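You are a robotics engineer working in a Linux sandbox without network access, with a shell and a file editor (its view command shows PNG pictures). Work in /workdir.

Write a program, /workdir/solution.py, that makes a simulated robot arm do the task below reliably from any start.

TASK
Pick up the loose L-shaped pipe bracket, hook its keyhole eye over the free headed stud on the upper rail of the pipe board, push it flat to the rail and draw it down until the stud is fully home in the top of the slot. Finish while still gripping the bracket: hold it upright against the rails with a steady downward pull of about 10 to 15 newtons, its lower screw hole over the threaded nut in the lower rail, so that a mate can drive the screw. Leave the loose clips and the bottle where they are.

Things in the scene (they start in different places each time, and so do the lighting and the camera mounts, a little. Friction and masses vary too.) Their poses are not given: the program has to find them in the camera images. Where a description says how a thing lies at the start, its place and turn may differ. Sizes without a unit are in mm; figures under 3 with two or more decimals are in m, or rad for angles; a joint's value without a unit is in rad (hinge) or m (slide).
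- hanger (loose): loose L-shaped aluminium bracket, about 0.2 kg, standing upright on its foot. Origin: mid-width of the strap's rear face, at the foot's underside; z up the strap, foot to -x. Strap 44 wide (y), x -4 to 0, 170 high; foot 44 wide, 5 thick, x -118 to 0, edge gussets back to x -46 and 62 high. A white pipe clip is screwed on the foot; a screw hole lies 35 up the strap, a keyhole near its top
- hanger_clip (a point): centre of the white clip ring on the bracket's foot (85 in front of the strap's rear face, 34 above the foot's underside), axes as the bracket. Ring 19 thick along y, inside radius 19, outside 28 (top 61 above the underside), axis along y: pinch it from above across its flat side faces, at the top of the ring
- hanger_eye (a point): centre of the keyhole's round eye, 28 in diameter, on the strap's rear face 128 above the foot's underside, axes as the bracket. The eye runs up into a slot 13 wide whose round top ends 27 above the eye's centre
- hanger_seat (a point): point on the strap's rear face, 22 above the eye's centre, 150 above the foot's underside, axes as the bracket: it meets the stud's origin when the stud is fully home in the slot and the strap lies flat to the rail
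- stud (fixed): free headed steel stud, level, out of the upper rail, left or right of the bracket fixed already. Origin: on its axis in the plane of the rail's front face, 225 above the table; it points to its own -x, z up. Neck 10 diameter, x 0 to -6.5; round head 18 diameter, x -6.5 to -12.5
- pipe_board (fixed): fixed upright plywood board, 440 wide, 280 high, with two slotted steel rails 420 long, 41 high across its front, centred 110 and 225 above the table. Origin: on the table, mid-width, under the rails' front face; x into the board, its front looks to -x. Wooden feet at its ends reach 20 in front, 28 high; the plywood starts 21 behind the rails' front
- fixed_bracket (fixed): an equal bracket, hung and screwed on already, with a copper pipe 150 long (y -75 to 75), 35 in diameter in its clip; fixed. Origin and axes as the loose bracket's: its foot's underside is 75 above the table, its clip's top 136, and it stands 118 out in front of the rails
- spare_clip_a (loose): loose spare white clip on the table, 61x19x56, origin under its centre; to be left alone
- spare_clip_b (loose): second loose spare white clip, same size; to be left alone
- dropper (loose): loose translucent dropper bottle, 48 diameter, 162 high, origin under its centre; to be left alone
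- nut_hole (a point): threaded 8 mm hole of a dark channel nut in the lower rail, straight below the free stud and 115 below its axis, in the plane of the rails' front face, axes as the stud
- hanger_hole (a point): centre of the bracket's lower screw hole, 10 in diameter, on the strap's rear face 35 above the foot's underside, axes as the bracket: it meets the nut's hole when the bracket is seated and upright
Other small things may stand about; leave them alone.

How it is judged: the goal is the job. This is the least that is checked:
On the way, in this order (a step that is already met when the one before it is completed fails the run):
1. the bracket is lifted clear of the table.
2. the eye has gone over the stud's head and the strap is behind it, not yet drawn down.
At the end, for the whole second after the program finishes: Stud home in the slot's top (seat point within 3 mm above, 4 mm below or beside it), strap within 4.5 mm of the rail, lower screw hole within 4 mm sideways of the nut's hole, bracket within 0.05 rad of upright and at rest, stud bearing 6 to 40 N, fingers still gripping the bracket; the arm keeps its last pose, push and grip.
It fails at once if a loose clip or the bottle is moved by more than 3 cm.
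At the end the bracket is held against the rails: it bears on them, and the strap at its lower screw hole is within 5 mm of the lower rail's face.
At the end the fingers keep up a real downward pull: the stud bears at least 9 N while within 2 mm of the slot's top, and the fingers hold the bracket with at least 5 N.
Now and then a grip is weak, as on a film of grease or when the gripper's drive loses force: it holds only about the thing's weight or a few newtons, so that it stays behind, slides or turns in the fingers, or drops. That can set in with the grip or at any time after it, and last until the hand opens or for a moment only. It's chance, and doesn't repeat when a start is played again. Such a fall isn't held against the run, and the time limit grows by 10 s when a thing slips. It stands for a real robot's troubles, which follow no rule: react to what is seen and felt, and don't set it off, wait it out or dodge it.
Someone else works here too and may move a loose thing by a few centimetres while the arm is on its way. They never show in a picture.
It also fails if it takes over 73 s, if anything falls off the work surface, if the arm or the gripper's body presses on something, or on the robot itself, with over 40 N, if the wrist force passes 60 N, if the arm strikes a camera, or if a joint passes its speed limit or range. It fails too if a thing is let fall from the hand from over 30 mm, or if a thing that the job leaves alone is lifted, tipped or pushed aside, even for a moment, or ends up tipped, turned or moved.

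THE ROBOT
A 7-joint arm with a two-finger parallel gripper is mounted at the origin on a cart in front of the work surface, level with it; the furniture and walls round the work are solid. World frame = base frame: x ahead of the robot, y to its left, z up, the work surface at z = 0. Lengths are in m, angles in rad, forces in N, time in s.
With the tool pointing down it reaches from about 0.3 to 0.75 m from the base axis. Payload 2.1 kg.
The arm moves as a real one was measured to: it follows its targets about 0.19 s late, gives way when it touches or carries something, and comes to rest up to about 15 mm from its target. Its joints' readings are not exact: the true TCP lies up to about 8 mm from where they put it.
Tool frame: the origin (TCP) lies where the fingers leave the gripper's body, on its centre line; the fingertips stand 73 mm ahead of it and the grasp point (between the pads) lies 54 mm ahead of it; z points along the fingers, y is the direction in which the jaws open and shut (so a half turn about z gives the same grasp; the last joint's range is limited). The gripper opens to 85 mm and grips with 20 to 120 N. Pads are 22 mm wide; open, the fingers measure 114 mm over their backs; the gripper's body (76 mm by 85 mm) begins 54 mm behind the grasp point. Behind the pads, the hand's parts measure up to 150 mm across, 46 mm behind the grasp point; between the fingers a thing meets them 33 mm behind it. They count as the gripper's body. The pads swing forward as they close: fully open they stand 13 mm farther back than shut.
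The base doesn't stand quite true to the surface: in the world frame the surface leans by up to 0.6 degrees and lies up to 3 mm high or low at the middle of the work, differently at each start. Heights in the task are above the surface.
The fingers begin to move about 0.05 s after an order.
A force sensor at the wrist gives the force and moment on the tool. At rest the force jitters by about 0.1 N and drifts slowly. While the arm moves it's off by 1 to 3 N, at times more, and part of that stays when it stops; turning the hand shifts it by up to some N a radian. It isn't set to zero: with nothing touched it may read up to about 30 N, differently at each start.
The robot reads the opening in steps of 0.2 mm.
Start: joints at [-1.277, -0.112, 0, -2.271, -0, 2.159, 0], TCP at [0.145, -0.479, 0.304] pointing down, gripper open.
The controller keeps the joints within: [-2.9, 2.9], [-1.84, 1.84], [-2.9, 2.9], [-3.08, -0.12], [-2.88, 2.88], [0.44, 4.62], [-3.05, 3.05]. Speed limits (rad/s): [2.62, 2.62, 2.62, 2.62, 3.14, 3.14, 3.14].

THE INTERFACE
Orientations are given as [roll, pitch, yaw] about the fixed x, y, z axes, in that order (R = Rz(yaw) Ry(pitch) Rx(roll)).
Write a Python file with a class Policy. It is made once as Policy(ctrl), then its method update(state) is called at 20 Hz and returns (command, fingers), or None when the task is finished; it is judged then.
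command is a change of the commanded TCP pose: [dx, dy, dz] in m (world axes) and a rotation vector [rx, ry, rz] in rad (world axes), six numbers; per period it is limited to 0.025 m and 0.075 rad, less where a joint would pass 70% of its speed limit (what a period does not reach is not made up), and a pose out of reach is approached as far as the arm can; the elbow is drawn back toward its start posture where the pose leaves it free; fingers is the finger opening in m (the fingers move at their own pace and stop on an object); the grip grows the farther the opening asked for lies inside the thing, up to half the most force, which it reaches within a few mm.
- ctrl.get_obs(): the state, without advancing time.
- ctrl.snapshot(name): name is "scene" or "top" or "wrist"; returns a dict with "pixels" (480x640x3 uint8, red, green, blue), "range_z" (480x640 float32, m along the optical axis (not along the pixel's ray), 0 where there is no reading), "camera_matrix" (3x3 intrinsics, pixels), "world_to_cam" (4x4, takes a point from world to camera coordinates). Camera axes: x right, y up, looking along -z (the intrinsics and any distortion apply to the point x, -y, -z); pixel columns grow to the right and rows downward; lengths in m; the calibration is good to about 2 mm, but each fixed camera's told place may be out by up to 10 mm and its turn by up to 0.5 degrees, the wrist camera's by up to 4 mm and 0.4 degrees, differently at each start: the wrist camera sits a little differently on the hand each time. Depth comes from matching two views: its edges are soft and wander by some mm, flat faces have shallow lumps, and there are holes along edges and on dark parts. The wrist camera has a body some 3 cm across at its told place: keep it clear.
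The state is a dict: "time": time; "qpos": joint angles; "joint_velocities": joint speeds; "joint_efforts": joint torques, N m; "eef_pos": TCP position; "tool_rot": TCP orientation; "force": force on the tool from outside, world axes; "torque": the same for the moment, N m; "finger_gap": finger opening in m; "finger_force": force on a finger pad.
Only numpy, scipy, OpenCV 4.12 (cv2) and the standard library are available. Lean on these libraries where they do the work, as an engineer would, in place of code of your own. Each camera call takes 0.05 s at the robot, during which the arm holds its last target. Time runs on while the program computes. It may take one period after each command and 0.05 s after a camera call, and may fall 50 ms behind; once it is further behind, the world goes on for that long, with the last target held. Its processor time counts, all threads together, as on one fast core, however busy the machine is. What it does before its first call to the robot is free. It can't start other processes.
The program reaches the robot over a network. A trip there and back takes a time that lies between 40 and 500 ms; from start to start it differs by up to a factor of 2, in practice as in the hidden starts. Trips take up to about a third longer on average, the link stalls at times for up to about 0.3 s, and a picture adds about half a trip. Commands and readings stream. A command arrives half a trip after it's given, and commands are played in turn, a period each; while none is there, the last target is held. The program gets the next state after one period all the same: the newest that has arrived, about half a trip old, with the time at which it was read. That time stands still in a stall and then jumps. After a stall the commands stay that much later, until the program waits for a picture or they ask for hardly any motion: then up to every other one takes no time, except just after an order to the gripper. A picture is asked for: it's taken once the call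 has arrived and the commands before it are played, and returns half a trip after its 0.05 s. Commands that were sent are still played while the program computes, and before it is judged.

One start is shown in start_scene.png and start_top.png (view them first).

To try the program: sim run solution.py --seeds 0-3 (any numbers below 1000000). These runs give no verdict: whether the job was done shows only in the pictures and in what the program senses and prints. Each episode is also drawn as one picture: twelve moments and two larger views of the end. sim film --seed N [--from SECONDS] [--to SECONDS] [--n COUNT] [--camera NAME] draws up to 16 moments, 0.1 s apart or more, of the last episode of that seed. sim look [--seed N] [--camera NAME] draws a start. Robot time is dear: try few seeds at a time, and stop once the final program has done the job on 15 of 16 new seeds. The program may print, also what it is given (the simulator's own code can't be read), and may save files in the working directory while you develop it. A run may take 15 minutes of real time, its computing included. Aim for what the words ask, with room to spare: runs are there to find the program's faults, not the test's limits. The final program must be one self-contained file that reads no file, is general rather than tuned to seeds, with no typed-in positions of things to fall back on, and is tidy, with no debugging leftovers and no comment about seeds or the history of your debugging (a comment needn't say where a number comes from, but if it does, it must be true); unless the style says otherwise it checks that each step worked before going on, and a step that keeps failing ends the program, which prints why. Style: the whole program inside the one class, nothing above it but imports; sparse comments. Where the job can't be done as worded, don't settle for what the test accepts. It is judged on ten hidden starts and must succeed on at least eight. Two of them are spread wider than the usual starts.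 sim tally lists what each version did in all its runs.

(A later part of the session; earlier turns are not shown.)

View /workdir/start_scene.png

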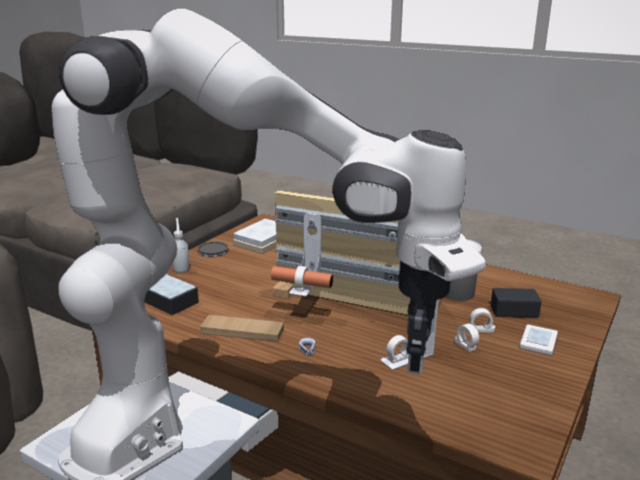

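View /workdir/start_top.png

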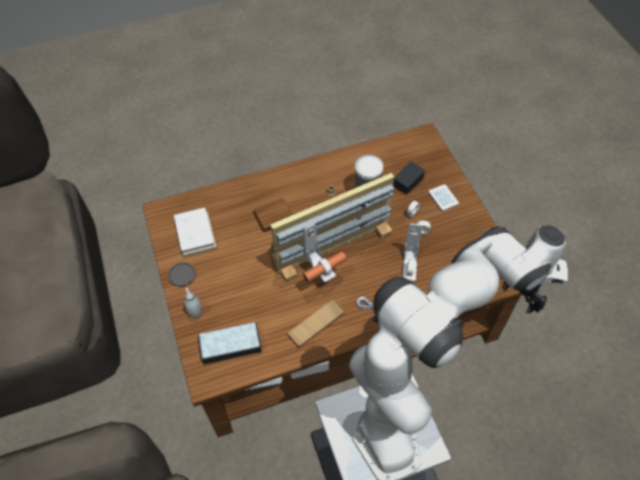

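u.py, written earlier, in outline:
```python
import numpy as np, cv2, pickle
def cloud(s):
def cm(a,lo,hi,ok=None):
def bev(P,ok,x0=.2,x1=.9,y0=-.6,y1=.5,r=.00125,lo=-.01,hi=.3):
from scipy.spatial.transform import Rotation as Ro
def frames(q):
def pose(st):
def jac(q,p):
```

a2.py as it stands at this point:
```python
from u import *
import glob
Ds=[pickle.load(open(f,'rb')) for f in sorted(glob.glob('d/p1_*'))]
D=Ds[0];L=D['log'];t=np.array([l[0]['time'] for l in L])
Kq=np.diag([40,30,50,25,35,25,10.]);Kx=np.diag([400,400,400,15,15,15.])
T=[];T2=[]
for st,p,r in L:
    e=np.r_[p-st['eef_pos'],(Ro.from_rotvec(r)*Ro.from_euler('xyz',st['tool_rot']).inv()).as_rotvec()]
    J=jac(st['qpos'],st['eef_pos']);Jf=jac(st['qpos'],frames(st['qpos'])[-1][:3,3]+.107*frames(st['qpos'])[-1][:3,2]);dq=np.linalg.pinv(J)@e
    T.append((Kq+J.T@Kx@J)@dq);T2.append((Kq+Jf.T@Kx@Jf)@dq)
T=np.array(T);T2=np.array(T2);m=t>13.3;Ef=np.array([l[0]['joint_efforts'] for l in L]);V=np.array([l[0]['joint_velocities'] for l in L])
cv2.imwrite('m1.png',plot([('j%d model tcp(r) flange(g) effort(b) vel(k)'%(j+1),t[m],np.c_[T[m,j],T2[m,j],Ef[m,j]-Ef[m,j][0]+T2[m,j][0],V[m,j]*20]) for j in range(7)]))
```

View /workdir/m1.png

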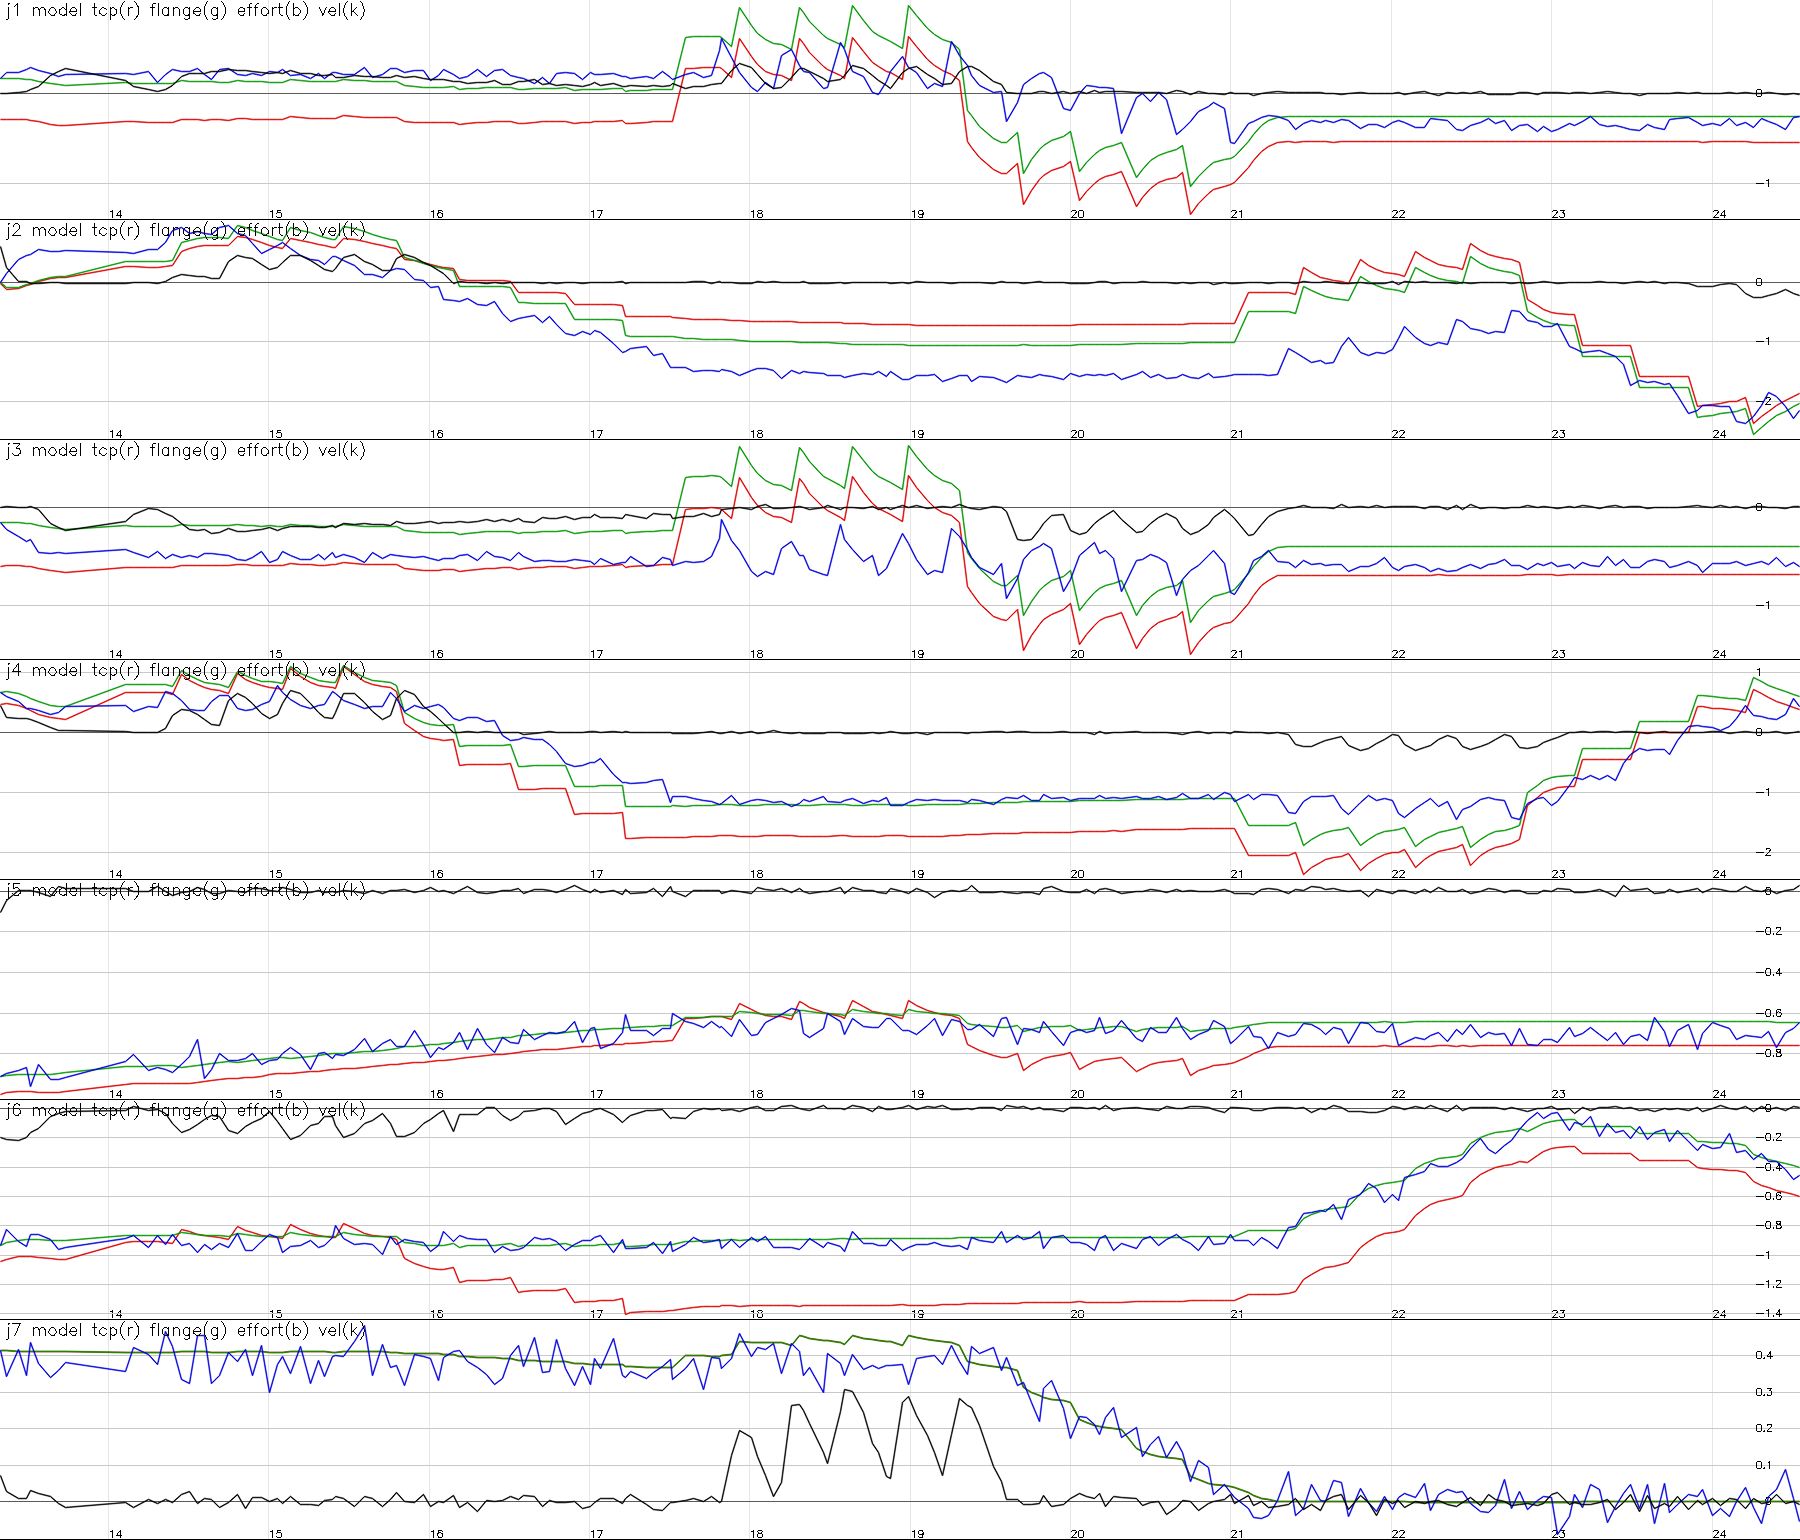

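```bash
cd /workdir; cat > a3.py <<'E'
from u import *
import glob
from scipy.optimize import least_squares
Ds=[pickle.load(open(f,'rb')) for f in sorted(glob.glob('d/p1_*'))]
def plane(p,n,d,ths):
    for th in ths:
        q=p[abs(p@n-d)<th];c=q.mean(0);v=np.linalg.svd(q-c,full_matrices=False)[2][2];n=v*np.sign(v@n);d=n@c
    return n,d,(q@n-d).std()
def ortho(s,T,x,ys,zs):
    Y,Z=np.meshgrid(ys,zs);p=np.stack([np.full_like(Y,x),Y,Z,np.ones_like(Y)],-1)@(s['world_to_cam']@T).T;K=s['camera_matrix']
    return cv2.remap(s['pixels'],(K[0,2]+K[0,0]*p[...,0]/-p[...,2]).astype('f4'),(K[1,2]+K[1,1]*p[...,1]/p[...,2]).astype('f4'),cv2.INTER_CUBIC)
rows=[]
for D,(o,yaw,sg) in zip(Ds,[([0.6664,0.0983,0],.252,-1),([.6403,-.0007,0],-.053,-1),([.6838,-.0162,0],.02,1)]):
  for k in('b1','b2','b3'):
    s=D[k];P,ok=cloud(s);p=P[ok&(s['range_z']>.17)][::3];o=np.array(o)
    n,d,sd=plane(p,np.array([0,0,1.]),0,(.02,.008,.004,.003))
    ex=np.array([np.cos(yaw),np.sin(yaw),0]);h=p@n-d
    q=p[((h>.035)&(h<.08))|((h>.14)&(h<.195))];q=q[abs((q-o)@ex)<.05]
    m,e,sd2=plane(q,ex,np.median(q@ex),(.015,.008,.004,.003))
    ex=m-n*(m@n);ex/=np.linalg.norm(ex);ey=np.cross(n,ex);T=np.eye(4);T[:3,:3]=np.c_[ex,ey,n]
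    T[:3,3]=np.linalg.solve([m,n,ey],[e-.021,d,ey@o])
    b=(p-T[:3,3])@T[:3,:3]
    st=b[(b[:,0]<-.009)&(b[:,0]>-.018)&(abs(b[:,2]-.225)<.015)&(b[:,1]*sg>0)&(abs(b[:,1])<.2)]
    r=b[(abs(b[:,0])<.005)&(b[:,1]*sg>0)&(abs(b[:,1])<.2)]
    c=np.median(st,0)
    print(k,'n',n,'m',m,'perp %.4f sd %.4f %.4f'%(m@n,sd,sd2),'stud',c,len(st),T[:3,:3]@c+T[:3,3],'rails',np.median(r[abs(r[:,2]-.11)<.025,0]).round(4),np.median(r[abs(r[:,2]-.225)<.025,0]).round(4))
    ys=c[1]+np.arange(.04,-.0401,-.0004)
    a=ortho(s,T,-.0125,ys,.225+np.arange(.03,-.0301,-.0004));b=ortho(s,T,0,ys,.11+np.arange(.03,-.0301,-.0004))
    for im in(a,b): im[75,::4]=(255,0,0);im[::4,100]=(255,0,0)
    rows.append(np.vstack([a,b]))
cv2.imwrite('m1.png',np.hstack(rows)[...,::-1])
cv2.imwrite('m2.png',np.hstack([cv2.resize(D[k]['pixels'][y:y+240,x:x+200,::-1],None,fx=3,fy=3,interpolation=cv2.INTER_CUBIC) for D,k,x,y in[(Ds[1],'sv2',130,190),(Ds[1],'b1',0,130),(Ds[1],'b2',440,60)]]))
E
python3 a3.py
```

View /workdir/m1.png

View /workdir/m2.png

```text
b1 n [-0.0029  0.0202  0.9998] m [ 0.9627  0.2707 -0.0016] perp 0.0011 sd 0.0009 0.0009 stud [-0.0119 -0.1638  0.2269] 137 [ 0.6911 -0.0601  0.2329] rails 0.0012 0.0006
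b2 n [-0.0021  0.0137  0.9999] m [ 0.9618  0.2736 -0.0026] perp -0.0008 sd 0.0009 0.0008 stud [-0.0117 -0.1572  0.2264] 209 [ 0.689  -0.0554  0.2328] rails 0.0009 0.0006
b3 n [-0.0038  0.02    0.9998] m [ 0.9626  0.271  -0.0014] perp 0.0004 sd 0.0009 0.0008 stud [-0.0121 -0.162   0.2273] 209 [ 0.6904 -0.0584  0.233 ] rails 0.0012 0.0007
b1 n [-0.0082  0.0085  0.9999] m [ 0.9974 -0.0721  0.0097] perp 0.0009 sd 0.0009 0.0009 stud [-0.0123 -0.1082  0.2292] 122 [ 0.6093 -0.1052  0.2302] rails 0.0012 0.0003
b2 n [-0.0091 -0.0002  1.    ] m [ 0.9978 -0.0657  0.0086] perp -0.0005 sd 0.0009 0.0008 stud [-0.0124 -0.1009  0.2274] 222 [ 0.6087 -0.0999  0.2307] rails 0.0007 0.0004
b3 n [-0.0084  0.0084  0.9999] m [ 0.9974 -0.0714  0.0088] perp -0.0002 sd 0.0009 0.0008 stud [-0.0121 -0.1069  0.2282] 213 [ 0.6092 -0.1039  0.229 ] rails 0.0013 0.0004
b1 n [-0.0119  0.0058  0.9999] m [0.9999 0.0037 0.013 ] perp 0.0011 sd 0.0009 0.0009 stud [-0.0121  0.0953  0.2234] 59 [0.664  0.0803 0.2277] rails 0.0014 0.0002
b2 n [-0.0114 -0.0058  0.9999] m [0.9999 0.0111 0.0112] perp -0.0003 sd 0.0009 0.0008 stud [-0.0121  0.1051  0.2255] 221 [0.663  0.0874 0.2288] rails 0.0009 0.0004
b3 n [-0.013   0.0058  0.9999] m [0.9999 0.0047 0.0107] perp -0.0023 sd 0.0009 0.0008 stud [-0.0122  0.0974  0.2253] 145 [0.6632 0.0824 0.2291] rails 0.0015 0.0008
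```

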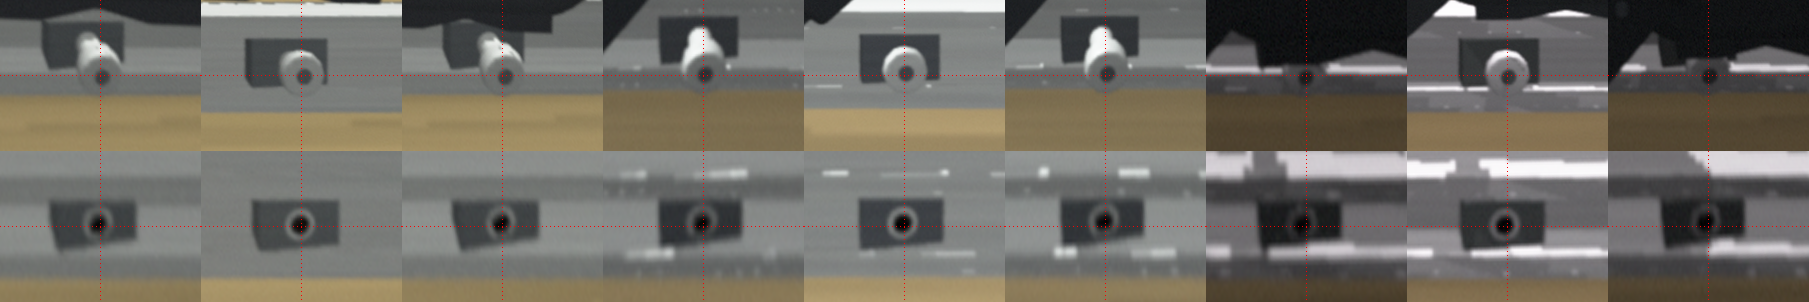

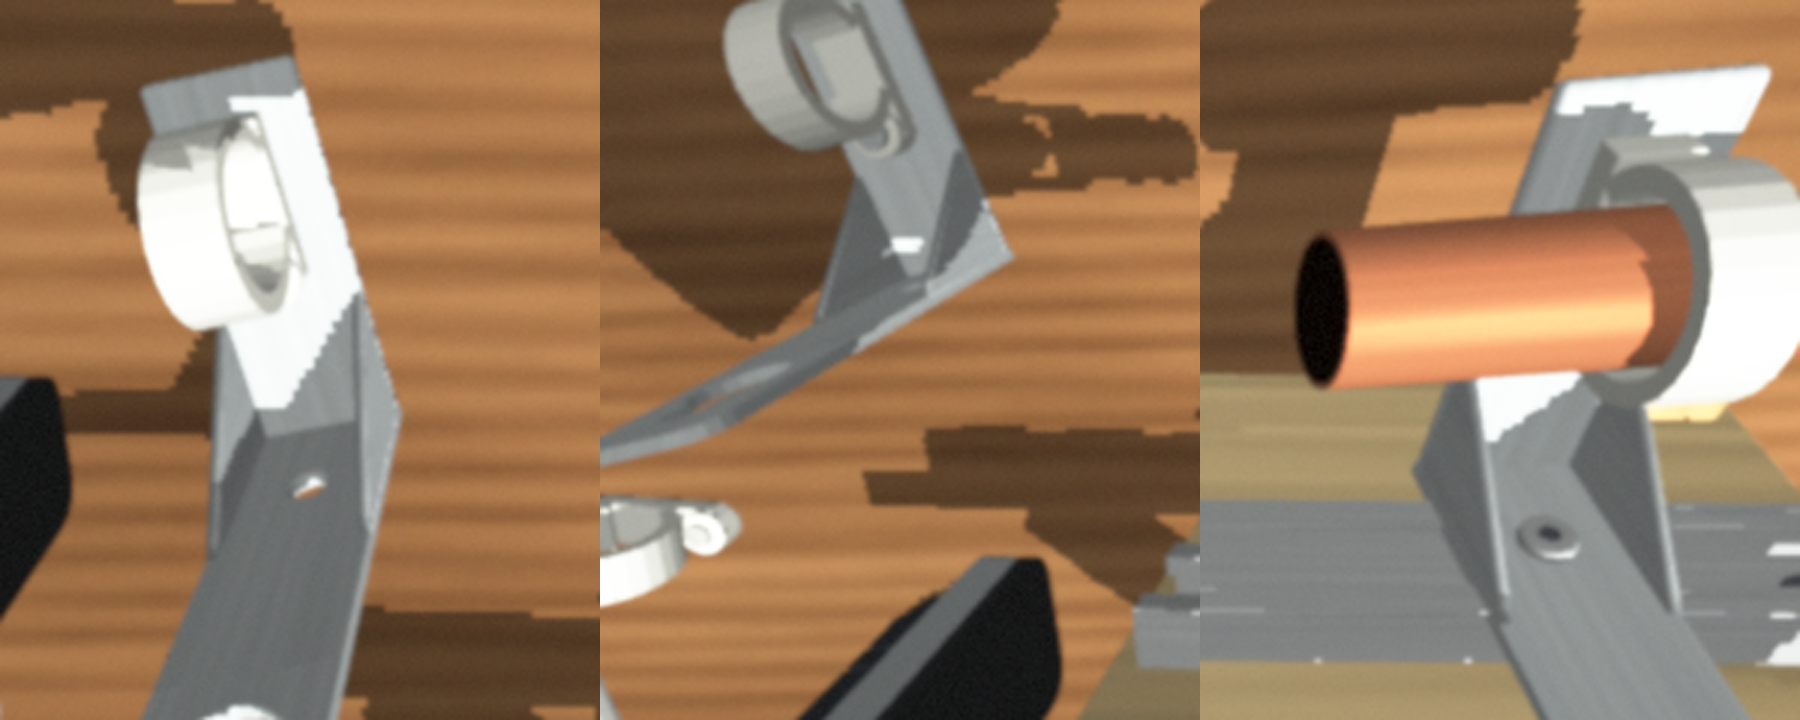

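```bash
cd /workdir; cat > a2.py <<'E'
from u import *
import glob
Ds=[pickle.load(open(f,'rb')) for f in sorted(glob.glob('d/p1_*'))]
Kq=np.diag([40,30,50,25,35,25,10.]);Kx=np.diag([400,400,400,15,15,15.])
A=[]
for D in Ds:
  L=D['log']
  for i,(st,p,r) in enumerate(L):
    if i<7 or np.abs(L[i-5][1]-p).max()>0 or np.abs(L[i-5][2]-r).max()>1e-9: continue
    e=np.r_[p-st['eef_pos'],(Ro.from_rotvec(r)*Ro.from_euler('xyz',st['tool_rot']).inv()).as_rotvec()]
    J=jac(st['qpos'],st['eef_pos']);Jf=jac(st['qpos'],frames(st['qpos'])[-1][:3,3]+.107*frames(st['qpos'])[-1][:3,2]);dq=np.linalg.pinv(J)@e
    K=Kq+Jf.T@Kx@Jf
    A.append(np.r_[K@dq,st['joint_velocities'],st['time']])
A=np.array(A)
for j in range(7):
  for sg in(1,-1):
    m=(A[:,7+j]*sg>.003)&(A[:,7+j]*sg<.03)
    if m.sum(): print(j+1,sg,m.sum(),np.percentile(A[m,j],[10,30,50,70,90]))
  m=abs(A[:,7+j])<.002;print('   stuck',A[m,j].min(),A[m,j].max())
print(np.linalg.inv(J@np.linalg.inv(K)@J.T).round(0));print((J@np.linalg.inv(K)@J.T)*1e3)
E
python3 a2.py
```

```text
1 1 119 [-0.3073 -0.0441  0.0576  0.1272  0.498 ]
   stuck -0.7449784454495437 0.16062803919506713
2 1 45 [-0.1095  0.208   0.6345  0.6908  0.7325]
2 -1 32 [-2.5614 -2.0958 -1.9934 -1.6103 -1.3929]
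   stuck -2.1816430908317765 0.45722629899712386
3 1 3 [-0.1958 -0.1469 -0.098   0.8839  1.8657]
3 -1 114 [-0.697  -0.2491 -0.2014 -0.0035  0.3775]
   stuck -1.2880733868225198 3.937903199445131
4 1 91 [0.2875 0.5037 0.5941 0.699  0.8115]
4 -1 30 [-1.6067 -1.5799 -1.5575 -1.5012 -1.2564]
   stuck -7.525534212233071 0.7785252785625718
5 1 23 [0.8629 0.8637 0.8735 0.8866 1.0813]
5 -1 53 [-0.9157 -0.8554 -0.8165 -0.7717 -0.588 ]
   stuck -0.9015588336145943 1.1092683791319775
6 1 4 [0.8179 0.8283 0.8498 0.8755 0.9104]
6 -1 89 [-0.9385 -0.9178 -0.9001 -0.887  -0.8692]
   stuck -0.9481690893831212 0.7905021076679277
7 1 54 [0.3564 0.3821 0.4078 0.422  0.4326]
7 -1 30 [-0.4253 -0.384  -0.3619 -0.3251 -0.301 ]
   stuck -0.3461077975676646 0.4131223112065586
[[1069.   94.  139.  -25.  215.   -1.]
 [  94.  513.   24.  -74.   25.  -18.]
 [ 139.   24.  621.  -15.  107.   -1.]
 [ -25.  -74.  -15.   74.   -4.    8.]
 [ 215.   25.  107.   -4.  100.    0.]
 [  -1.  -18.   -1.    8.    0.   25.]]
[[ 1.7061 -0.0945  0.3115  0.3249 -3.948  -0.0877]
 [-0.0945  2.3327  0.0424  2.2031 -0.3192  0.9794]
 [ 0.3115  0.0424  2.038   0.3982 -2.8339  0.0246]
 [ 0.3249  2.2031  0.3982 16.3895 -0.9303 -3.7618]
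 [-3.948  -0.3192 -2.8339 -0.9303 21.4688 -0.2747]
 [-0.0877  0.9794  0.0246 -3.7618 -0.2747 41.8462]]
```

```bash
cd /workdir; cat > solution.py <<'E'
import cv2
import numpy as np
from scipy import ndimage
from scipy.interpolate import PchipInterpolator
from scipy.optimize import least_squares
from scipy.spatial import cKDTree
from scipy.spatial.transform import Rotation


class Policy:
    """Hangs the keyhole bracket on the free stud and holds it drawn down.

    Poses are 4x4 matrices. The steps are generators that yield once per control period.
    The board frame lies on the table under the free stud, in the plane of the rails' front.
    """

    class Failed(Exception):
        """The job cannot go on."""

    class Slipped(Exception):
        """The bracket has to be taken anew."""

    DT = 0.05
    OPEN = 0.085
    GRASP_AHEAD = 0.054
    WEIGHT = 2.0
    PULL = 12.5

    RING = np.array([-0.085, 0.0, 0.034])
    PINCH = np.array([-0.085, 0.0, 0.051])
    EYE = np.array([0.0, 0.0, 0.128])
    SEAT = np.array([0.0, 0.0, 0.150])
    MASS_CENTRE = np.array([-0.036, 0.0, 0.042])
    STUD_Z = 0.225
    NUT_Z = 0.110
    PLYWOOD_X = 0.021

    # Arm model: links as (a, d, alpha); stiffness and friction match the logged joint torques.
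    LINKS = [(0, 0.333, 0), (0, 0, -np.pi / 2), (0, 0.316, np.pi / 2), (0.0825, 0, np.pi / 2),
             (-0.0825, 0.384, -np.pi / 2), (0, 0, np.pi / 2), (0.088, 0.107, np.pi / 2)]
    JOINT_STIFFNESS = np.diag([40.0, 30, 50, 25, 35, 25, 10])
    FLANGE_STIFFNESS = np.diag([400.0, 400, 400, 15, 15, 15])
    FRICTION = np.array([0.25, 1.25, 0.25, 1.05, 0.86, 0.87, 0.38])
    TORQUE_BIAS = np.array([0, -0.6, 0, -0.48, 0, 0, 0])

    def __init__(self, ctrl):
        self.ctrl = ctrl
        self.state = self.tool = self.target = self.sent = None
        self.fingers = self.OPEN
        self.assist = np.zeros(7)
        self.trim = np.zeros(7)
        self.trimming = False
        self.push = np.zeros(3)
        self.push_at = self.PINCH
        self.held = None
        self.hooked = False
        self.board = None
        self.fixed_y = None
        self.clutter = []
        grid = np.mgrid[-0.12:0.002:0.002, -0.024:0.025:0.002, 0:0.172:0.002].reshape(3, -1).T
        self.skin = grid[np.abs(self.bracket_distance(grid)) < 0.0011][::3]
        self.script = self.job()

    def update(self, state):
        self.state = state
        self.tool = self.tool_pose(state)
        if self.sent is None:
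            self.sent = self.target = self.tool
        try:
            next(self.script)
        except StopIteration:
            return None
        except self.Failed as why:
            self.say(f"giving up: {why}")
            return None
        return self.servo(), self.fingers

    def say(self, text):
        print(f"{self.state['time']:5.1f} s: {text}")

    # ---------------------------------------------------------------- geometry

    @staticmethod
    def pose(position=(0, 0, 0), rotvec=(0, 0, 0)):
        T = np.eye(4)
        T[:3, :3] = Rotation.from_rotvec(rotvec).as_matrix()
        T[:3, 3] = position
        return T

    @staticmethod
    def apply(T, points):
        return np.asarray(points) @ T[:3, :3].T + T[:3, 3]

    @staticmethod
    def local(T, points):
        return (np.asarray(points) - T[:3, 3]) @ T[:3, :3]

    @staticmethod
    def difference(to, start):
        turn = Rotation.from_matrix(to[:3, :3] @ start[:3, :3].T).as_rotvec()
        return np.r_[to[:3, 3] - start[:3, 3], turn]

    def shifted(self, T, step):
        moved = self.pose(T[:3, 3] + step[:3], step[3:])
        moved[:3, :3] = moved[:3, :3] @ T[:3, :3]
        return moved

    def raised(self, T, height):
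        return self.pose((0, 0, height)) @ T

    def tool_pose(self, state):
        return self.pose(state["eef_pos"], Rotation.from_euler("xyz", state["tool_rot"]).as_rotvec())

    def pointing_down(self, position, tilt=0.0):
        return self.pose(position, Rotation.from_euler("xyz", [np.pi, -tilt, 0]).as_rotvec())

    def bracket_distance(self, p):
        """Signed distance from points in the bracket's frame to its surface."""
        def solid(*excess):
            excess = np.stack(excess)
            return np.linalg.norm(np.maximum(excess, 0), axis=0) + np.minimum(excess.max(0), 0)

        x, y, z = p[..., 0], np.abs(p[..., 1]), p[..., 2]
        strap = solid(np.abs(x + 0.002) - 0.002, y - 0.022, np.abs(z - 0.085) - 0.085)
        keyhole = np.minimum(np.hypot(y, z - self.EYE[2]) - 0.014,
                             solid(y - 0.0065, np.abs(z - 0.141) - 0.013))
        foot = solid(np.abs(x + 0.059) - 0.059, y - 0.022, np.abs(z - 0.0025) - 0.0025)
        radius = np.hypot(x - self.RING[0], z - self.RING[2])
        ring = solid(np.abs(radius - 0.0235) - 0.0045, y - 0.0095)
        slope = 0.805 * (-0.046 - x) + 0.593 * (z - 0.005)
        gusset = solid(slope, np.abs(y - 0.0205) - 0.0015, x, -z)
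        return np.minimum.reduce([np.maximum(strap, -keyhole), foot, ring, gusset])

    # ---------------------------------------------------------------- arm control

    def jacobians(self):
        """Jacobians at the TCP and at the flange."""
        T, axes, origins = np.eye(4), [], []
        for (a, d, alpha), q in zip(self.LINKS, self.state["qpos"]):
            T = T @ self.pose((a, 0, 0), (alpha, 0, 0)) @ self.pose((0, 0, d), (0, 0, q))
            axes.append(T[:3, 2])
            origins.append(T[:3, 3])
        return [np.c_[np.cross(axes, point - np.array(origins)), axes].T
                for point in (self.tool[:3, 3], T[:3, 3])]

    def servo(self):
        """Leads the target by the give that joint friction, the load and the push will cause."""
        J, flange = self.jacobians()
        inverse = np.linalg.pinv(J)
        stiffness = self.JOINT_STIFFNESS + flange.T @ self.FLANGE_STIFFNESS @ flange
        error = inverse @ self.difference(self.target, self.tool)
        assist = self.TORQUE_BIAS + 0.8 * self.FRICTION * np.clip(error / 0.002, -1, 1)
        self.assist += 0.4 * (assist - self.assist)
        if self.trimming:
            self.trim += self.DT * 1.5 * stiffness @ np.clip(error, -0.01, 0.01)
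            self.trim = np.clip(self.trim, -1.0, 1.0)
        torque = self.assist + self.trim
        if self.held is not None:
            for force, point in ((self.push, self.push_at), ((0, 0, self.WEIGHT), self.MASS_CENTRE)):
                arm = self.tool[:3, :3] @ self.apply(self.held, point)
                torque = torque + J.T @ np.r_[force, np.cross(arm, force)]
        wanted = self.shifted(self.target, J @ np.linalg.solve(stiffness, torque))
        step = self.difference(wanted, self.sent)
        step /= max(1, np.linalg.norm(step[:3]) / 0.023, np.linalg.norm(step[3:]) / 0.07,
                    np.abs(inverse @ step).max() / 0.07)
        self.sent = self.shifted(self.sent, step)
        return step

    def tick(self):
        yield
        if self.held is not None and self.state["finger_gap"] < 0.012:
            raise self.Slipped("the fingers are empty")
        if self.held is not None and self.state["finger_force"] < 12:
            raise self.Slipped("the grip has gone weak")

    def wait(self, seconds):
        for _ in range(round(seconds / self.DT)):
            yield from self.tick()

    def path(self, goals, speed):
        """Tool poses, one a period, along a smooth curve from the target through the goals."""
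        knots = np.array([self.difference(T, self.target) for T in (self.target, *goals)])
        legs = np.diff(knots, axis=0)
        times = np.maximum(np.linalg.norm(legs[:, :3], axis=1) / speed,
                           np.linalg.norm(legs[:, 3:], axis=1) / 0.8)
        times = np.r_[0, np.cumsum(np.maximum(times, 0.15))]
        curve = PchipInterpolator(times / times[-1], knots)
        u = np.linspace(0, 1, int((1.25 * times[-1] + 0.3) / self.DT) + 1)[1:]
        return [self.shifted(self.target, step) for step in curve(u * u * (3 - 2 * u))]

    def move(self, *goals, speed=0.3, guard=None):
        """Returns False if it met more force than the guard allows and stopped."""
        rest = self.state["force"]
        poses = self.path(goals, speed)
        self.trimming = False
        for T in poses + poses[-1:] * 4:
            self.target = T
            self.trim *= 0.93
            yield from self.tick()
            if guard and np.linalg.norm(self.state["force"] - rest) > guard:
                self.target = self.tool
                return False
        return True

    def settle(self, within=0.02, turn=0.05, patience=2.5):
        """Waits until the tool rests near its target; returns whether it does."""
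        calm = 0
        for _ in range(round(patience / self.DT)):
            yield from self.tick()
            error = self.difference(self.target, self.tool)
            off, twisted = np.linalg.norm(error[:3]), np.linalg.norm(error[3:])
            speed = np.linalg.norm((self.jacobians()[0] @ self.state["joint_velocities"])[:3])
            self.trimming = speed < 0.012 and off < 0.015
            calm = calm + 1 if off < within and twisted < turn and speed < 0.012 else 0
            if calm == 3:
                break
        self.trimming = False
        return calm == 3

    def mean_force(self, seconds=0.3):
        forces = []
        for _ in range(round(seconds / self.DT)):
            yield from self.tick()
            forces.append(self.state["force"])
        return np.mean(forces, axis=0)

    # ---------------------------------------------------------------- perception

    def look(self, camera="wrist"):
        """A snapshot with its points in the world; the hand's own are left out."""
        view = self.ctrl.snapshot(camera)
        view["tool"] = self.tool_pose(self.ctrl.get_obs())
        K, depth = view["camera_matrix"], view["range_z"]
        v, u = np.mgrid[0:480:2, 0:640:2]
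        z = depth[::2, ::2]
        rays = np.stack([(u - K[0, 2]) / K[0, 0], (K[1, 2] - v) / K[1, 1], -np.ones(u.shape)], -1)
        points = self.local(view["world_to_cam"], rays * z[..., None])
        jump = cv2.morphologyEx(depth, cv2.MORPH_GRADIENT, np.ones((3, 3)))[::2, ::2]
        keep = (z > 0) & (jump < 0.04 * z)
        if camera == "wrist":
            x, y, ahead = np.abs(self.local(view["tool"], points)).transpose(2, 0, 1)
            fingers = (x < 0.019) & (ahead < 0.082) & (y < 0.085)
            keep &= ~fingers & ~((x < 0.05) & (ahead < 0.03) & (y < 0.085))
        hsv = cv2.cvtColor(view["pixels"], cv2.COLOR_RGB2HSV)[::2, ::2]
        view["points"] = points[keep]
        view["grey"] = ((hsv[..., 1] < 70) & (hsv[..., 2] > 30))[keep]
        return view

    @staticmethod
    def project(view, points):
        """Pixel columns, rows and depths of world points."""
        p = points @ view["world_to_cam"][:3, :3].T + view["world_to_cam"][:3, 3]
        K, depth = view["camera_matrix"], -p[..., 2]
        return K[0, 2] + K[0, 0] * p[..., 0] / depth, K[1, 2] - K[1, 1] * p[..., 1] / depth, depth

    def fit_plane(self, points, normal, offset, what):
        for band in (0.02, 0.01, 0.005, 0.003, 0.003):
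            near = points[np.abs(points @ normal - offset) < band]
            if len(near) < 300:
                raise self.Failed(f"too little of {what} is in view")
            least = np.linalg.eigh(np.cov(near.T))[1][:, 0]
            normal = least * np.sign(least @ normal)
            offset = normal @ near.mean(0)
        return normal, offset

    def table_frame(self, view):
        up, height = self.fit_plane(view["points"][::3], np.array([0, 0, 1.0]), 0, "the table")
        return self.pose(up * height, np.cross((0, 0, 1), up))

    @staticmethod
    def clusters(xy, cell, least=1):
        """Masks of the points that hang together on a grid."""
        if not len(xy):
            return []
        index = tuple(((xy - xy.min(0)) / cell).astype(int).T)
        counts = np.zeros([i.max() + 1 for i in index])
        np.add.at(counts, index, 1)
        labels, count = ndimage.label(counts >= least, np.ones((3, 3)))
        return [labels[index] == label for label in range(1, count + 1)]

    def find_board(self, view):
        """Rough frame under the board's middle, and the fixed bracket's place along it."""
        points = view["points"]
        upper = points[(np.abs(points[:, 2] - 0.22) < 0.04) & (np.hypot(*points[:, :2].T) < 1.1)]
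        for mask in sorted(self.clusters(upper[:, :2], 0.02, 2), key=np.sum, reverse=True):
            if mask.sum() < 60:
                break
            dx, dy, x, y = cv2.fitLine(upper[mask, :2].astype(np.float32), cv2.DIST_HUBER,
                                       0.005, 0.001, 0.001).ravel()
            into = np.array([dy, -dx]) * np.sign(x * dy - y * dx)
            frame = self.pose((x, y, 0), (0, 0, np.arctan2(into[1], into[0])))
            face = self.local(frame, upper[mask])
            left, right = np.percentile(face[:, 1], [99, 1])
            if abs(left - right - 0.43) > 0.07 or np.median(np.abs(face[:, 0])) > 0.012:
                continue
            frame = frame @ self.pose((-0.008, (left + right) / 2, 0))
            p = self.local(frame, points)
            pipe = p[(np.abs(p - (-0.085, 0, 0.115)) < (0.04, 0.2, 0.03)).all(1)]
            if len(pipe) > 10:
                return frame, np.median(pipe[:, 1])
        raise self.Failed("the board with its fixed bracket is not in the top view")

    def fit_board(self, view, guess):
        """The guess, set onto the table and the plywood as this view shows them."""
        table = self.table_frame(view)
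        up, points = table[:3, 2], view["points"]
        p = self.local(guess, points)
        bare = (np.abs(p[:, 2] - 0.05) < 0.03) | (np.abs(p[:, 2] - 0.167) < 0.028)
        wood = points[bare & ~view["grey"] & (np.abs(p[:, 0] - self.PLYWOOD_X) < 0.04)]
        if len(wood) < 300:
            raise self.Failed("too little of the board is in view")
        into, depth = self.fit_plane(wood, guess[:3, 0], np.median(wood @ guess[:3, 0]), "the board")
        centre = wood[np.abs(wood @ into - depth) < 0.003].mean(0)
        along = np.cross(up, into) / np.linalg.norm(np.cross(up, into))
        frame = np.eye(4)
        frame[:3, :3] = np.c_[np.cross(along, up), along, up]
        frame[:3, 3] = frame[:3, :3] @ (centre @ frame[:3, 0] - self.PLYWOOD_X,
                                        guess[:3, 3] @ along, table[:3, 3] @ up)
        return frame

    def find_stud(self, view, frame):
        """Place along the board of a stud's head that has no strap behind it, or None."""
        p = self.local(frame, view["points"])
        heads = p[(np.abs(p - (-0.013, 0, self.STUD_Z)) < (0.005, 0.22, 0.014)).all(1)]
        strap = p[(np.abs(p - (-0.004, 0, 0.165)) < (0.006, 0.3, 0.02)).all(1)]
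        for mask in sorted(self.clusters(heads[:, 1:], 0.004), key=np.sum, reverse=True):
            y = np.median(heads[mask, 1])
            if mask.sum() >= 10 and np.ptp(heads[mask, 1]) < 0.03 \
                    and np.sum(np.abs(strap[:, 1] - y) < 0.02) < 30:
                return y
        return None

    def find_nut(self, view, frame):
        """Place along the board of the nut's hole near the frame's origin, or None."""
        pixel = 0.0004
        z, y = np.mgrid[-35:36, -60:61] * pixel
        u, v, _ = self.project(view, self.apply(frame, np.stack([0 * y, y, z + self.NUT_Z], -1)))
        image = cv2.remap(cv2.cvtColor(view["pixels"], cv2.COLOR_RGB2GRAY).astype(np.float32),
                          u.astype(np.float32), v.astype(np.float32), cv2.INTER_CUBIC)
        radius = np.hypot(*np.mgrid[-18:19, -18:19] * pixel)
        model = np.select([radius < 0.004, radius < 0.0062], [0.0, 1.0], 0.6).astype(np.float32)
        match = cv2.matchTemplate(image, cv2.GaussianBlur(model, (0, 0), 2), cv2.TM_CCOEFF_NORMED)
        _, best, _, (column, row) = cv2.minMaxLoc(match)
        self.dbg('nut', best, y[0, column + 18], z[row + 18, 0])
        return y[0, column + 18] if best > 0.6 else None

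    def fit_bracket(self, points, start, freedoms, scales=(0.008, 0.002), pivot=RING, count=1200):
        """Fits the bracket's shape to points; freedoms are rows of twists in its own frame."""
        p = self.local(start, points[::len(points) // count + 1]) - pivot

        def motion(amounts):
            twist = amounts @ freedoms
            return self.pose(pivot + twist[:3], twist[3:] * 10)

        amounts = np.zeros(len(freedoms))
        for scale in scales:
            amounts = least_squares(
                lambda a: self.bracket_distance(self.local(motion(a), p + pivot) + pivot), amounts,
                loss="cauchy", f_scale=scale, x_scale=0.01, ftol=1e-4, max_nfev=15).x
        return start @ motion(amounts) @ self.pose(-pivot)

    def support(self, view, T):
        """Share of the bracket's surface that the view confirms, and share it sees through."""
        u, v, depth = self.project(view, self.apply(T, self.skin))
        seen = ndimage.map_coordinates(view["range_z"], [v, u], order=0)
        gap = (seen - depth)[seen > 0]
        return np.sum(np.abs(gap) < 0.003) / len(u), np.sum(gap > 0.012) / len(u)

    def near_bracket(self, view, T, reach):
        points = view["points"][view["grey"]]
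        return points[self.bracket_distance(self.local(T, points)) < reach]

    def find_bracket(self, view):
        """Pose of the bracket standing on the table, or None."""
        table = self.table_frame(view)
        points = view["points"][view["grey"]]
        height = self.local(table, points)[:, 2]
        on_board = (np.abs(self.local(self.board, points) - (0.02, 0, 0)) < (0.024, 0.4, 1)).all(1)
        keep = (height > 0.003) & (height < 0.18) & ~on_board
        points, height = points[keep], height[keep]
        level = np.eye(6)[[0, 1, 5]]
        best, best_score = None, 0.08
        for mask in self.clusters(points[:, :2], 0.012):
            if mask.sum() < 150 or height[mask].max() < 0.04 or height[mask].min() > 0.03:
                continue
            part = points[mask]
            middle = self.local(table, part).mean(0)
            starts = [table @ self.pose((*middle[:2], 0), (0, 0, yaw)) @ self.pose((back, 0, 0))
                      for yaw in np.arange(-np.pi, np.pi, 0.3) for back in (0.02, 0.04, 0.06, 0.08)]
            few = part[::len(part) // 150 + 1]
            starts.sort(key=lambda T: np.minimum(self.bracket_distance(self.local(T, few)), 0.02).mean())
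            for start in starts[:3]:
                T = self.fit_bracket(few, start, level)
                confirmed, refuted = self.support(view, T)
                if confirmed - 3 * refuted > best_score:
                    best, best_score = T, confirmed - 3 * refuted
        if best is not None:
            best = self.fit_bracket(self.near_bracket(view, best, 0.006), best, level, (0.002,))
            self.dbg('found', best[:3, 3], np.arctan2(best[1, 0], best[0, 0]), self.support(view, best))
        return best

    def measure_hold(self):
        """Updates the bracket's pose in the hand; the pads fix all but its place and pitch."""
        view = self.look()
        start = view["tool"] @ self.held
        best, best_score = None, 0.04
        for pitch in (0, 0.25, 0.5, 0.8, 1.1):
            T = start @ self.pose(self.PINCH, (0, pitch, 0)) @ self.pose(-self.PINCH)
            for reach, scale in ((0.025, 0.005), (0.005, 0.0015)):
                points = self.near_bracket(view, T, reach)
                if len(points) > 100:
                    T = self.fit_bracket(points, T, np.eye(6)[[0, 1, 2, 4]], (scale,))
            confirmed, refuted = self.support(view, T)
            self.dbg('hold', pitch, self.difference(np.linalg.inv(self.grasp_pose(np.eye(4))), np.linalg.inv(view["tool"]) @ T), confirmed, refuted)
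            if confirmed - 3 * refuted > best_score:
                best, best_score = T, confirmed - 3 * refuted
                break
        if best is None:
            raise self.Slipped("the bracket is not where the hand should hold it")
        self.held = np.linalg.inv(view["tool"]) @ best
        return view

    def note_clutter(self, view, bracket=None):
        points = view["points"][::2]
        heights = self.local(self.table_frame(view), points)[:, 2]
        p = self.local(self.board, points)
        fixed = (np.abs(p - (-0.06, self.fixed_y, 0.2)) < (0.075, 0.1, 0.145)).all(1)
        keep = (heights > 0.008) & ~fixed & ~((p[:, 0] > -0.025) & (np.abs(p[:, 1] - self.middle_y) < 0.24))
        if bracket is not None:
            keep &= self.bracket_distance(self.local(bracket, points)) > 0.015
        return np.c_[points[keep, :2], heights[keep]]

    # ---------------------------------------------------------------- the job

    def dbg(self, *a):
        pass

    def grasp_pose(self, bracket):
        return bracket @ self.pointing_down(self.PINCH + (0, 0, self.GRASP_AHEAD))

    def tool_for(self, x, y, z, pitch=0.0):
        """Tool pose that puts the held bracket's eye at this place in the board frame."""
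        return (self.board @ self.pose((x, y, z), (0, pitch, 0)) @ self.pose(-self.EYE)
                @ np.linalg.inv(self.held))

    def on_board(self, point):
        """Where a point of the held bracket is, in the board frame."""
        return self.local(self.board, self.apply(self.tool @ self.held, point))

    def job(self):
        yield from self.locate_stud()
        bracket = None
        for _ in range(5):
            try:
                if bracket is None:
                    bracket = yield from self.search()
                yield from self.take(bracket)
                yield from self.carry()
                yield from self.hook()
                yield from self.draw_down()
                return
            except self.Slipped as why:
                raise self.Failed(why)
        raise self.Failed("the bracket keeps slipping")

    def locate_stud(self):
        frame, fixed_y = self.find_board(self.look("top"))
        side = -np.sign(fixed_y)
        above = self.raised(self.target, 0.05)
        for along in (0.11, 0.05, 0.17):
            goal = frame @ self.pointing_down((-0.16, side * along, 0.33), 0.6)
            lane = self.shifted(above, 0.6 * self.difference(goal, above))
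            lane[2, 3] = above[2, 3]
            yield from self.move(lane, goal, speed=0.4)
            yield from self.settle()
            view = self.look()
            frame = self.fit_board(view, frame)
            y = self.find_stud(view, frame)
            if y is not None:
                break
            above = self.target
        else:
            raise self.Failed("no free stud is to be seen on the upper rail")
        self.board = frame @ self.pose((0, y, 0))
        self.fixed_y, self.middle_y = fixed_y - y, -y

        # Seen from nearly the pose of the hooking, the errors of camera and joints cancel.
        for height in (0.255, 0.28, 0.24):
            yield from self.move(self.board @ self.pointing_down((-0.09, 0, height)), speed=0.2)
            yield from self.settle(0.004, 0.015)
            view = self.look()
            self.board = self.fit_board(view, self.board)
            y = self.find_nut(view, self.board)
            if y is not None:
                self.board = self.board @ self.pose((0, y, 0))
                self.dbg('board', self.board[:3], self.fixed_y)
                self.clutter.append(view)
                return
        raise self.Failed("no nut is to be seen under the stud")

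    def search(self):
        """Sweeps the reach in front of the robot for the bracket."""
        back = self.board @ self.pointing_down((-0.17, 0, 0.35))
        for bearing in (-0.55, 0.0, -0.95, 0.55):
            goal = self.pose(rotvec=(0, 0, bearing)) @ self.pointing_down((0.42, 0, 0.36), 0.3)
            yield from self.move(*([back] if back is not None else []), goal, speed=0.35)
            yield from self.settle()
            back = None
            view = self.look()
            bracket = self.find_bracket(view)
            if bracket is not None:
                self.clutter.append(view)
                self.first_seen = bracket
                return bracket
        raise self.Failed("the bracket is not to be seen standing on the table")

    def take(self, bracket):
        """Comes down on the clip, looking again at each stop, and pinches it."""
        heights = [0.10, 0.0]
        for _ in range(7):
            grasp = self.grasp_pose(bracket)
            height = heights[0]
            free = yield from self.move(self.raised(grasp, height), speed=0.2 if height else 0.12, guard=9)
            if not free:
                yield from self.move(self.raised(self.tool, 0.08), speed=0.15)
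            yield from self.settle(*((0.005, 0.03) if height else (0.0015, 0.008)))
            view = self.look()
            seen = self.find_bracket(view)
            if seen is None:
                raise self.Slipped("the bracket has gone from under the hand")
            error = self.difference(self.grasp_pose(seen), self.tool)
            self.dbg('take', height, error)
            bracket = seen
            if not free:
                heights = [0.10, 0.0]
            elif height:
                if np.linalg.norm(error[:2]) < 0.02:
                    heights = [0.0]
            elif np.linalg.norm(error[:3]) < 0.003 and np.linalg.norm(error[3:]) < 0.035:
                break
            elif np.linalg.norm(error[:3]) > 0.015 or np.linalg.norm(error[3:]) > 0.2:
                yield from self.move(self.raised(self.target, 0.05), speed=0.15)
                heights = [0.10, 0.0]
        else:
            raise self.Failed("the fingers do not get round the clip")
        self.fingers = 0.0
        for _ in range(50):
            yield from self.tick()
            if self.state["finger_force"] > 30 and self.state["finger_gap"] < 0.024:
                break
        yield from self.wait(0.2)
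        nominal = np.linalg.inv(self.grasp_pose(np.eye(4)))
        self.held = nominal
        self.start = bracket
        self.dbg('closed', self.state["finger_gap"], self.state["finger_force"])
        self.measure_hold()

    def carry(self):
        """Takes the bracket low over the table to the board and raises its eye before the stud."""
        start = self.on_board(self.EYE)
        passes_pipe = min(start[1], 0) - 0.1 < self.fixed_y < max(start[1], 0) + 0.1
        lane = -0.16 if passes_pipe else -0.07
        ground = self.EYE[2]
        stops = [self.tool_for(min(lane, start[0]), start[1], ground), self.tool_for(lane, 0, ground),
                 self.tool_for(-0.04, 0, ground)]
        if not passes_pipe:
            del stops[1]
        clutter = np.vstack([self.note_clutter(view, self.first_seen) for view in self.clutter])
        outline = np.mgrid[-0.118:0.001:0.02, -0.022:0.023:0.022, 0:1].reshape(3, -1).T
        swept = np.vstack([self.apply(T @ self.held, outline) for T in self.path(stops, 0.2)])
        below = clutter[cKDTree(swept[:, :2]).query(clutter[:, :2])[0] < 0.03, 2]
        height = 0.022 + np.sort(np.r_[np.full(5, 0.008), below])[-5]
        self.dbg('carry', height, lane, start)
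        yield from self.move(self.raised(self.target, height), speed=0.1)
        yield from self.settle()
        self.measure_hold()
        yield from self.move(*[self.raised(T, height) for T in stops], speed=0.18)
        yield from self.move(self.tool_for(-0.028, 0, self.STUD_Z), speed=0.12)
        yield from self.settle(0.003, 0.015)

    def press(self, goal, force, axes):
        """One period of pushing along some board axes while the goal holds the others."""
        R = self.board[:3, :3]
        behind = (self.difference(self.tool, goal)[:3] @ R + 0.001 * np.sign(force)) * axes
        self.target = self.pose(R @ behind) @ goal
        self.push = R @ force
        yield from self.tick()

    def felt(self):
        """Force of the bracket on the board, in the board's axes."""
        return (self.rest - self.state["force"]) @ self.board[:3, :3]

    def hook(self):
        """Passes the eye over the stud's head until the strap lies on the rails."""
        view = self.measure_hold()
        again = self.fit_board(view, self.board)
        self.dbg('again', self.difference(again, self.board), self.local(self.board, self.apply(again, (0, 0, self.STUD_Z))))
        for dy, dz in ((0, 0), (0, 0.005), (0, -0.005), (0.005, 0), (-0.005, 0)):
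            yield from self.move(self.tool_for(-0.019, dy, self.STUD_Z + dz, 0.01), speed=0.05)
            yield from self.settle(0.0009, 0.006)
            self.rest = yield from self.mean_force()
            self.dbg('before', self.on_board(self.EYE), self.difference(self.target, self.tool))
            goal = self.target
            self.push_at = np.array([0, 0, 0.085])
            depths = []
            for i in range(80):
                yield from self.press(goal, np.array([min(4.0, 0.5 * i), 0, 0]), (1, 0, 0))
                depths.append(self.on_board(self.EYE)[0])
                if i > 16 and depths[-1] - depths[-7] < 0.0004 and self.felt()[0] > 2:
                    break
            self.dbg('pressed', self.on_board(self.EYE), self.on_board((0, 0, .03)), self.felt())
            if depths[-1] > -0.0055:
                self.hooked = True
                return
            self.push = np.zeros(3)
        raise self.Failed("the eye does not go over the stud's head")

    def draw_down(self):
        goal = self.tool_for(0, 0, self.STUD_Z)
        self.push_at = np.array([-0.085, 0, 0.07])
        wanted = self.PULL + self.WEIGHT
        pull, heights, steady = 0.0, [], 0
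        for i in range(160):
            heights.append(self.on_board(self.SEAT)[2] - self.STUD_Z)
            down = -self.felt()[2]
            resting = i > 12 and heights[-7] - heights[-1] < 0.001
            if heights[-1] < -0.012:
                raise self.Slipped("the fingers slide down the clip")
            if pull < 5:
                pull += 0.5
            elif resting or heights[-1] < 0.004:
                pull = min(pull + np.clip(0.08 * (wanted - down), -0.5, 0.6), 22)
            yield from self.press(goal, np.array([4.0, 0, -pull]), (1, 0, 1))
            steady = steady + 1 if resting and abs(down - wanted) < 1 else 0
            if steady == 12:
                break
        self.dbg('down', self.on_board(self.SEAT), self.on_board((0, 0, .035)), self.felt(), pull, steady)
        self.measure_hold()
        self.dbg('down', self.on_board(self.SEAT), self.on_board((0, 0, .035)), self.felt(), pull, steady)
        yield from self.wait(1)
        self.dbg('down', self.on_board(self.SEAT), self.on_board((0, 0, .035)), self.felt(), pull, steady)
E
cat > tail.py <<'E'

import pickle, os, time, traceback
Base = Policy
class Policy(Base):
    def __init__(s, ctrl):
        np.set_printoptions(precision=4, suppress=True, linewidth=200)
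        super().__init__(ctrl); s.L=[]; s.V=[]; s.tag='%d'%(time.time()*1000%1e8)
    def dbg(s,*a): print('%.1f'%s.state['time'],*[np.round(x,4).tolist() if not isinstance(x,str) else x for x in a])
    def look(s,*a):
        v=super().look(*a); s.V.append(dict({k:v[k] for k in('pixels','range_z','camera_matrix','world_to_cam','tool')},t=s.state['time'],held=s.held,board=s.board,st=s.ctrl.get_obs(),cam=a[0] if a else 'wrist')); return v
    def update(s,st):
        try: r=super().update(st)
        except Exception: print(traceback.format_exc()); r=None
        s.L.append(dict(st,target=s.target,sent=s.sent,held=s.held,board=s.board,trim=s.trim.copy(),push=s.push.copy()))
        if r is None or (st['time']>72 and len(s.L)%20==0):
            if r is None: print('log',s.tag)
            pickle.dump(dict(L=s.L,V=s.V),open('/workdir/d/r_%s.pkl'%s.tag,'wb'))
        return r
E
cat > go.sh <<'E'
cat solution.py tail.py > dev.py; sim run dev.py --seeds $1
E
cat > off.py <<'E'
from u import *
import glob,time,solution
class C:
    def snapshot(s,n): return dict(s.v)
    def get_obs(s): return s.v['st']
c=C();P=solution.Policy(c);P.dbg=lambda *a:print(*[np.round(x,4).tolist() if not isinstance(x,str) else x for x in a])
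def look(v,cam='wrist'): c.v=v;P.state=v['st'];P.tool=P.tool_pose(v['st']);return P.look(cam)
E
cat > a4.py <<'E'
from off import *
print(len(P.skin))
for f in sorted(glob.glob('d/p1_*')):
    D=pickle.load(open(f,'rb'))
    fr,fy=P.find_board(look(D['top'],'top'));print(fr[:3,3],fy)
    t=time.time();v=look(D['b2']);fr=P.fit_board(v,fr);y=P.find_stud(v,fr);print('stud',y,time.time()-t)
    P.board=fr@P.pose((0,y,0))
    for k in('b2','b1','b3'):
        v=look(D[k]);P.find_nut(v,P.fit_board(v,P.board))
    for k in('sv','sv2','b1'):
        t=time.time();P.find_bracket(look(D[k]));print(k,time.time()-t)
E
OMP_NUM_THREADS=1 python3 a4.py
```

```text
3967
[0.6586 0.0868 0.    ] 0.08561720913304063
stud -0.1487565645716437 0.02251744270324707
nut 0.9356 0.0008 0.0004
nut 0.8889 -0.0052 0.0008
nut 0.8966 -0.0036 0.0012
sv 0.08503055572509766
found [0.5428, -0.3399, 0.0064] -0.4998 [0.2654, 0.0471]
sv2 0.10080528259277344
found [0.5476, -0.3413, 0.0112] -0.4863 [0.2334, 0.03]
b1 0.17843222618103027
[0.6311 0.0017 0.    ] 0.09528180180779851
stud -0.1028219732010828 0.01956629753112793
nut 0.9214 0.0008 0.0012
nut 0.8508 -0.0064 0.0016
nut 0.8731 -0.0052 0.002
found [0.5338, -0.3268, -0.0007] 0.2227 [0.3295, 0.0696]
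sv 0.06265759468078613
found [0.5387, -0.3231, -0.0006] 0.2228 [0.3292, 0.0459]
sv2 0.062142133712768555
found [0.5389, -0.3238, 0.0022] 0.2477 [0.3053, 0.0474]
b1 0.06622886657714844
[ 0.6751 -0.0131  0.    ] -0.08899558958753982
stud 0.10190214283283415 0.01902031898498535
nut 0.9065 0.0012 0.0004
nut 0.71 -0.008 0.0016
nut 0.69 -0.0064 0.002
found [0.5465, -0.272, -0.0008] -0.2634 [0.2796, 0.0648]
sv 0.06886768341064453
found [0.5473, -0.271, -0.001] -0.2865 [0.2637, 0.0547]
sv2 0.06371307373046875
b1 0.05625796318054199
```

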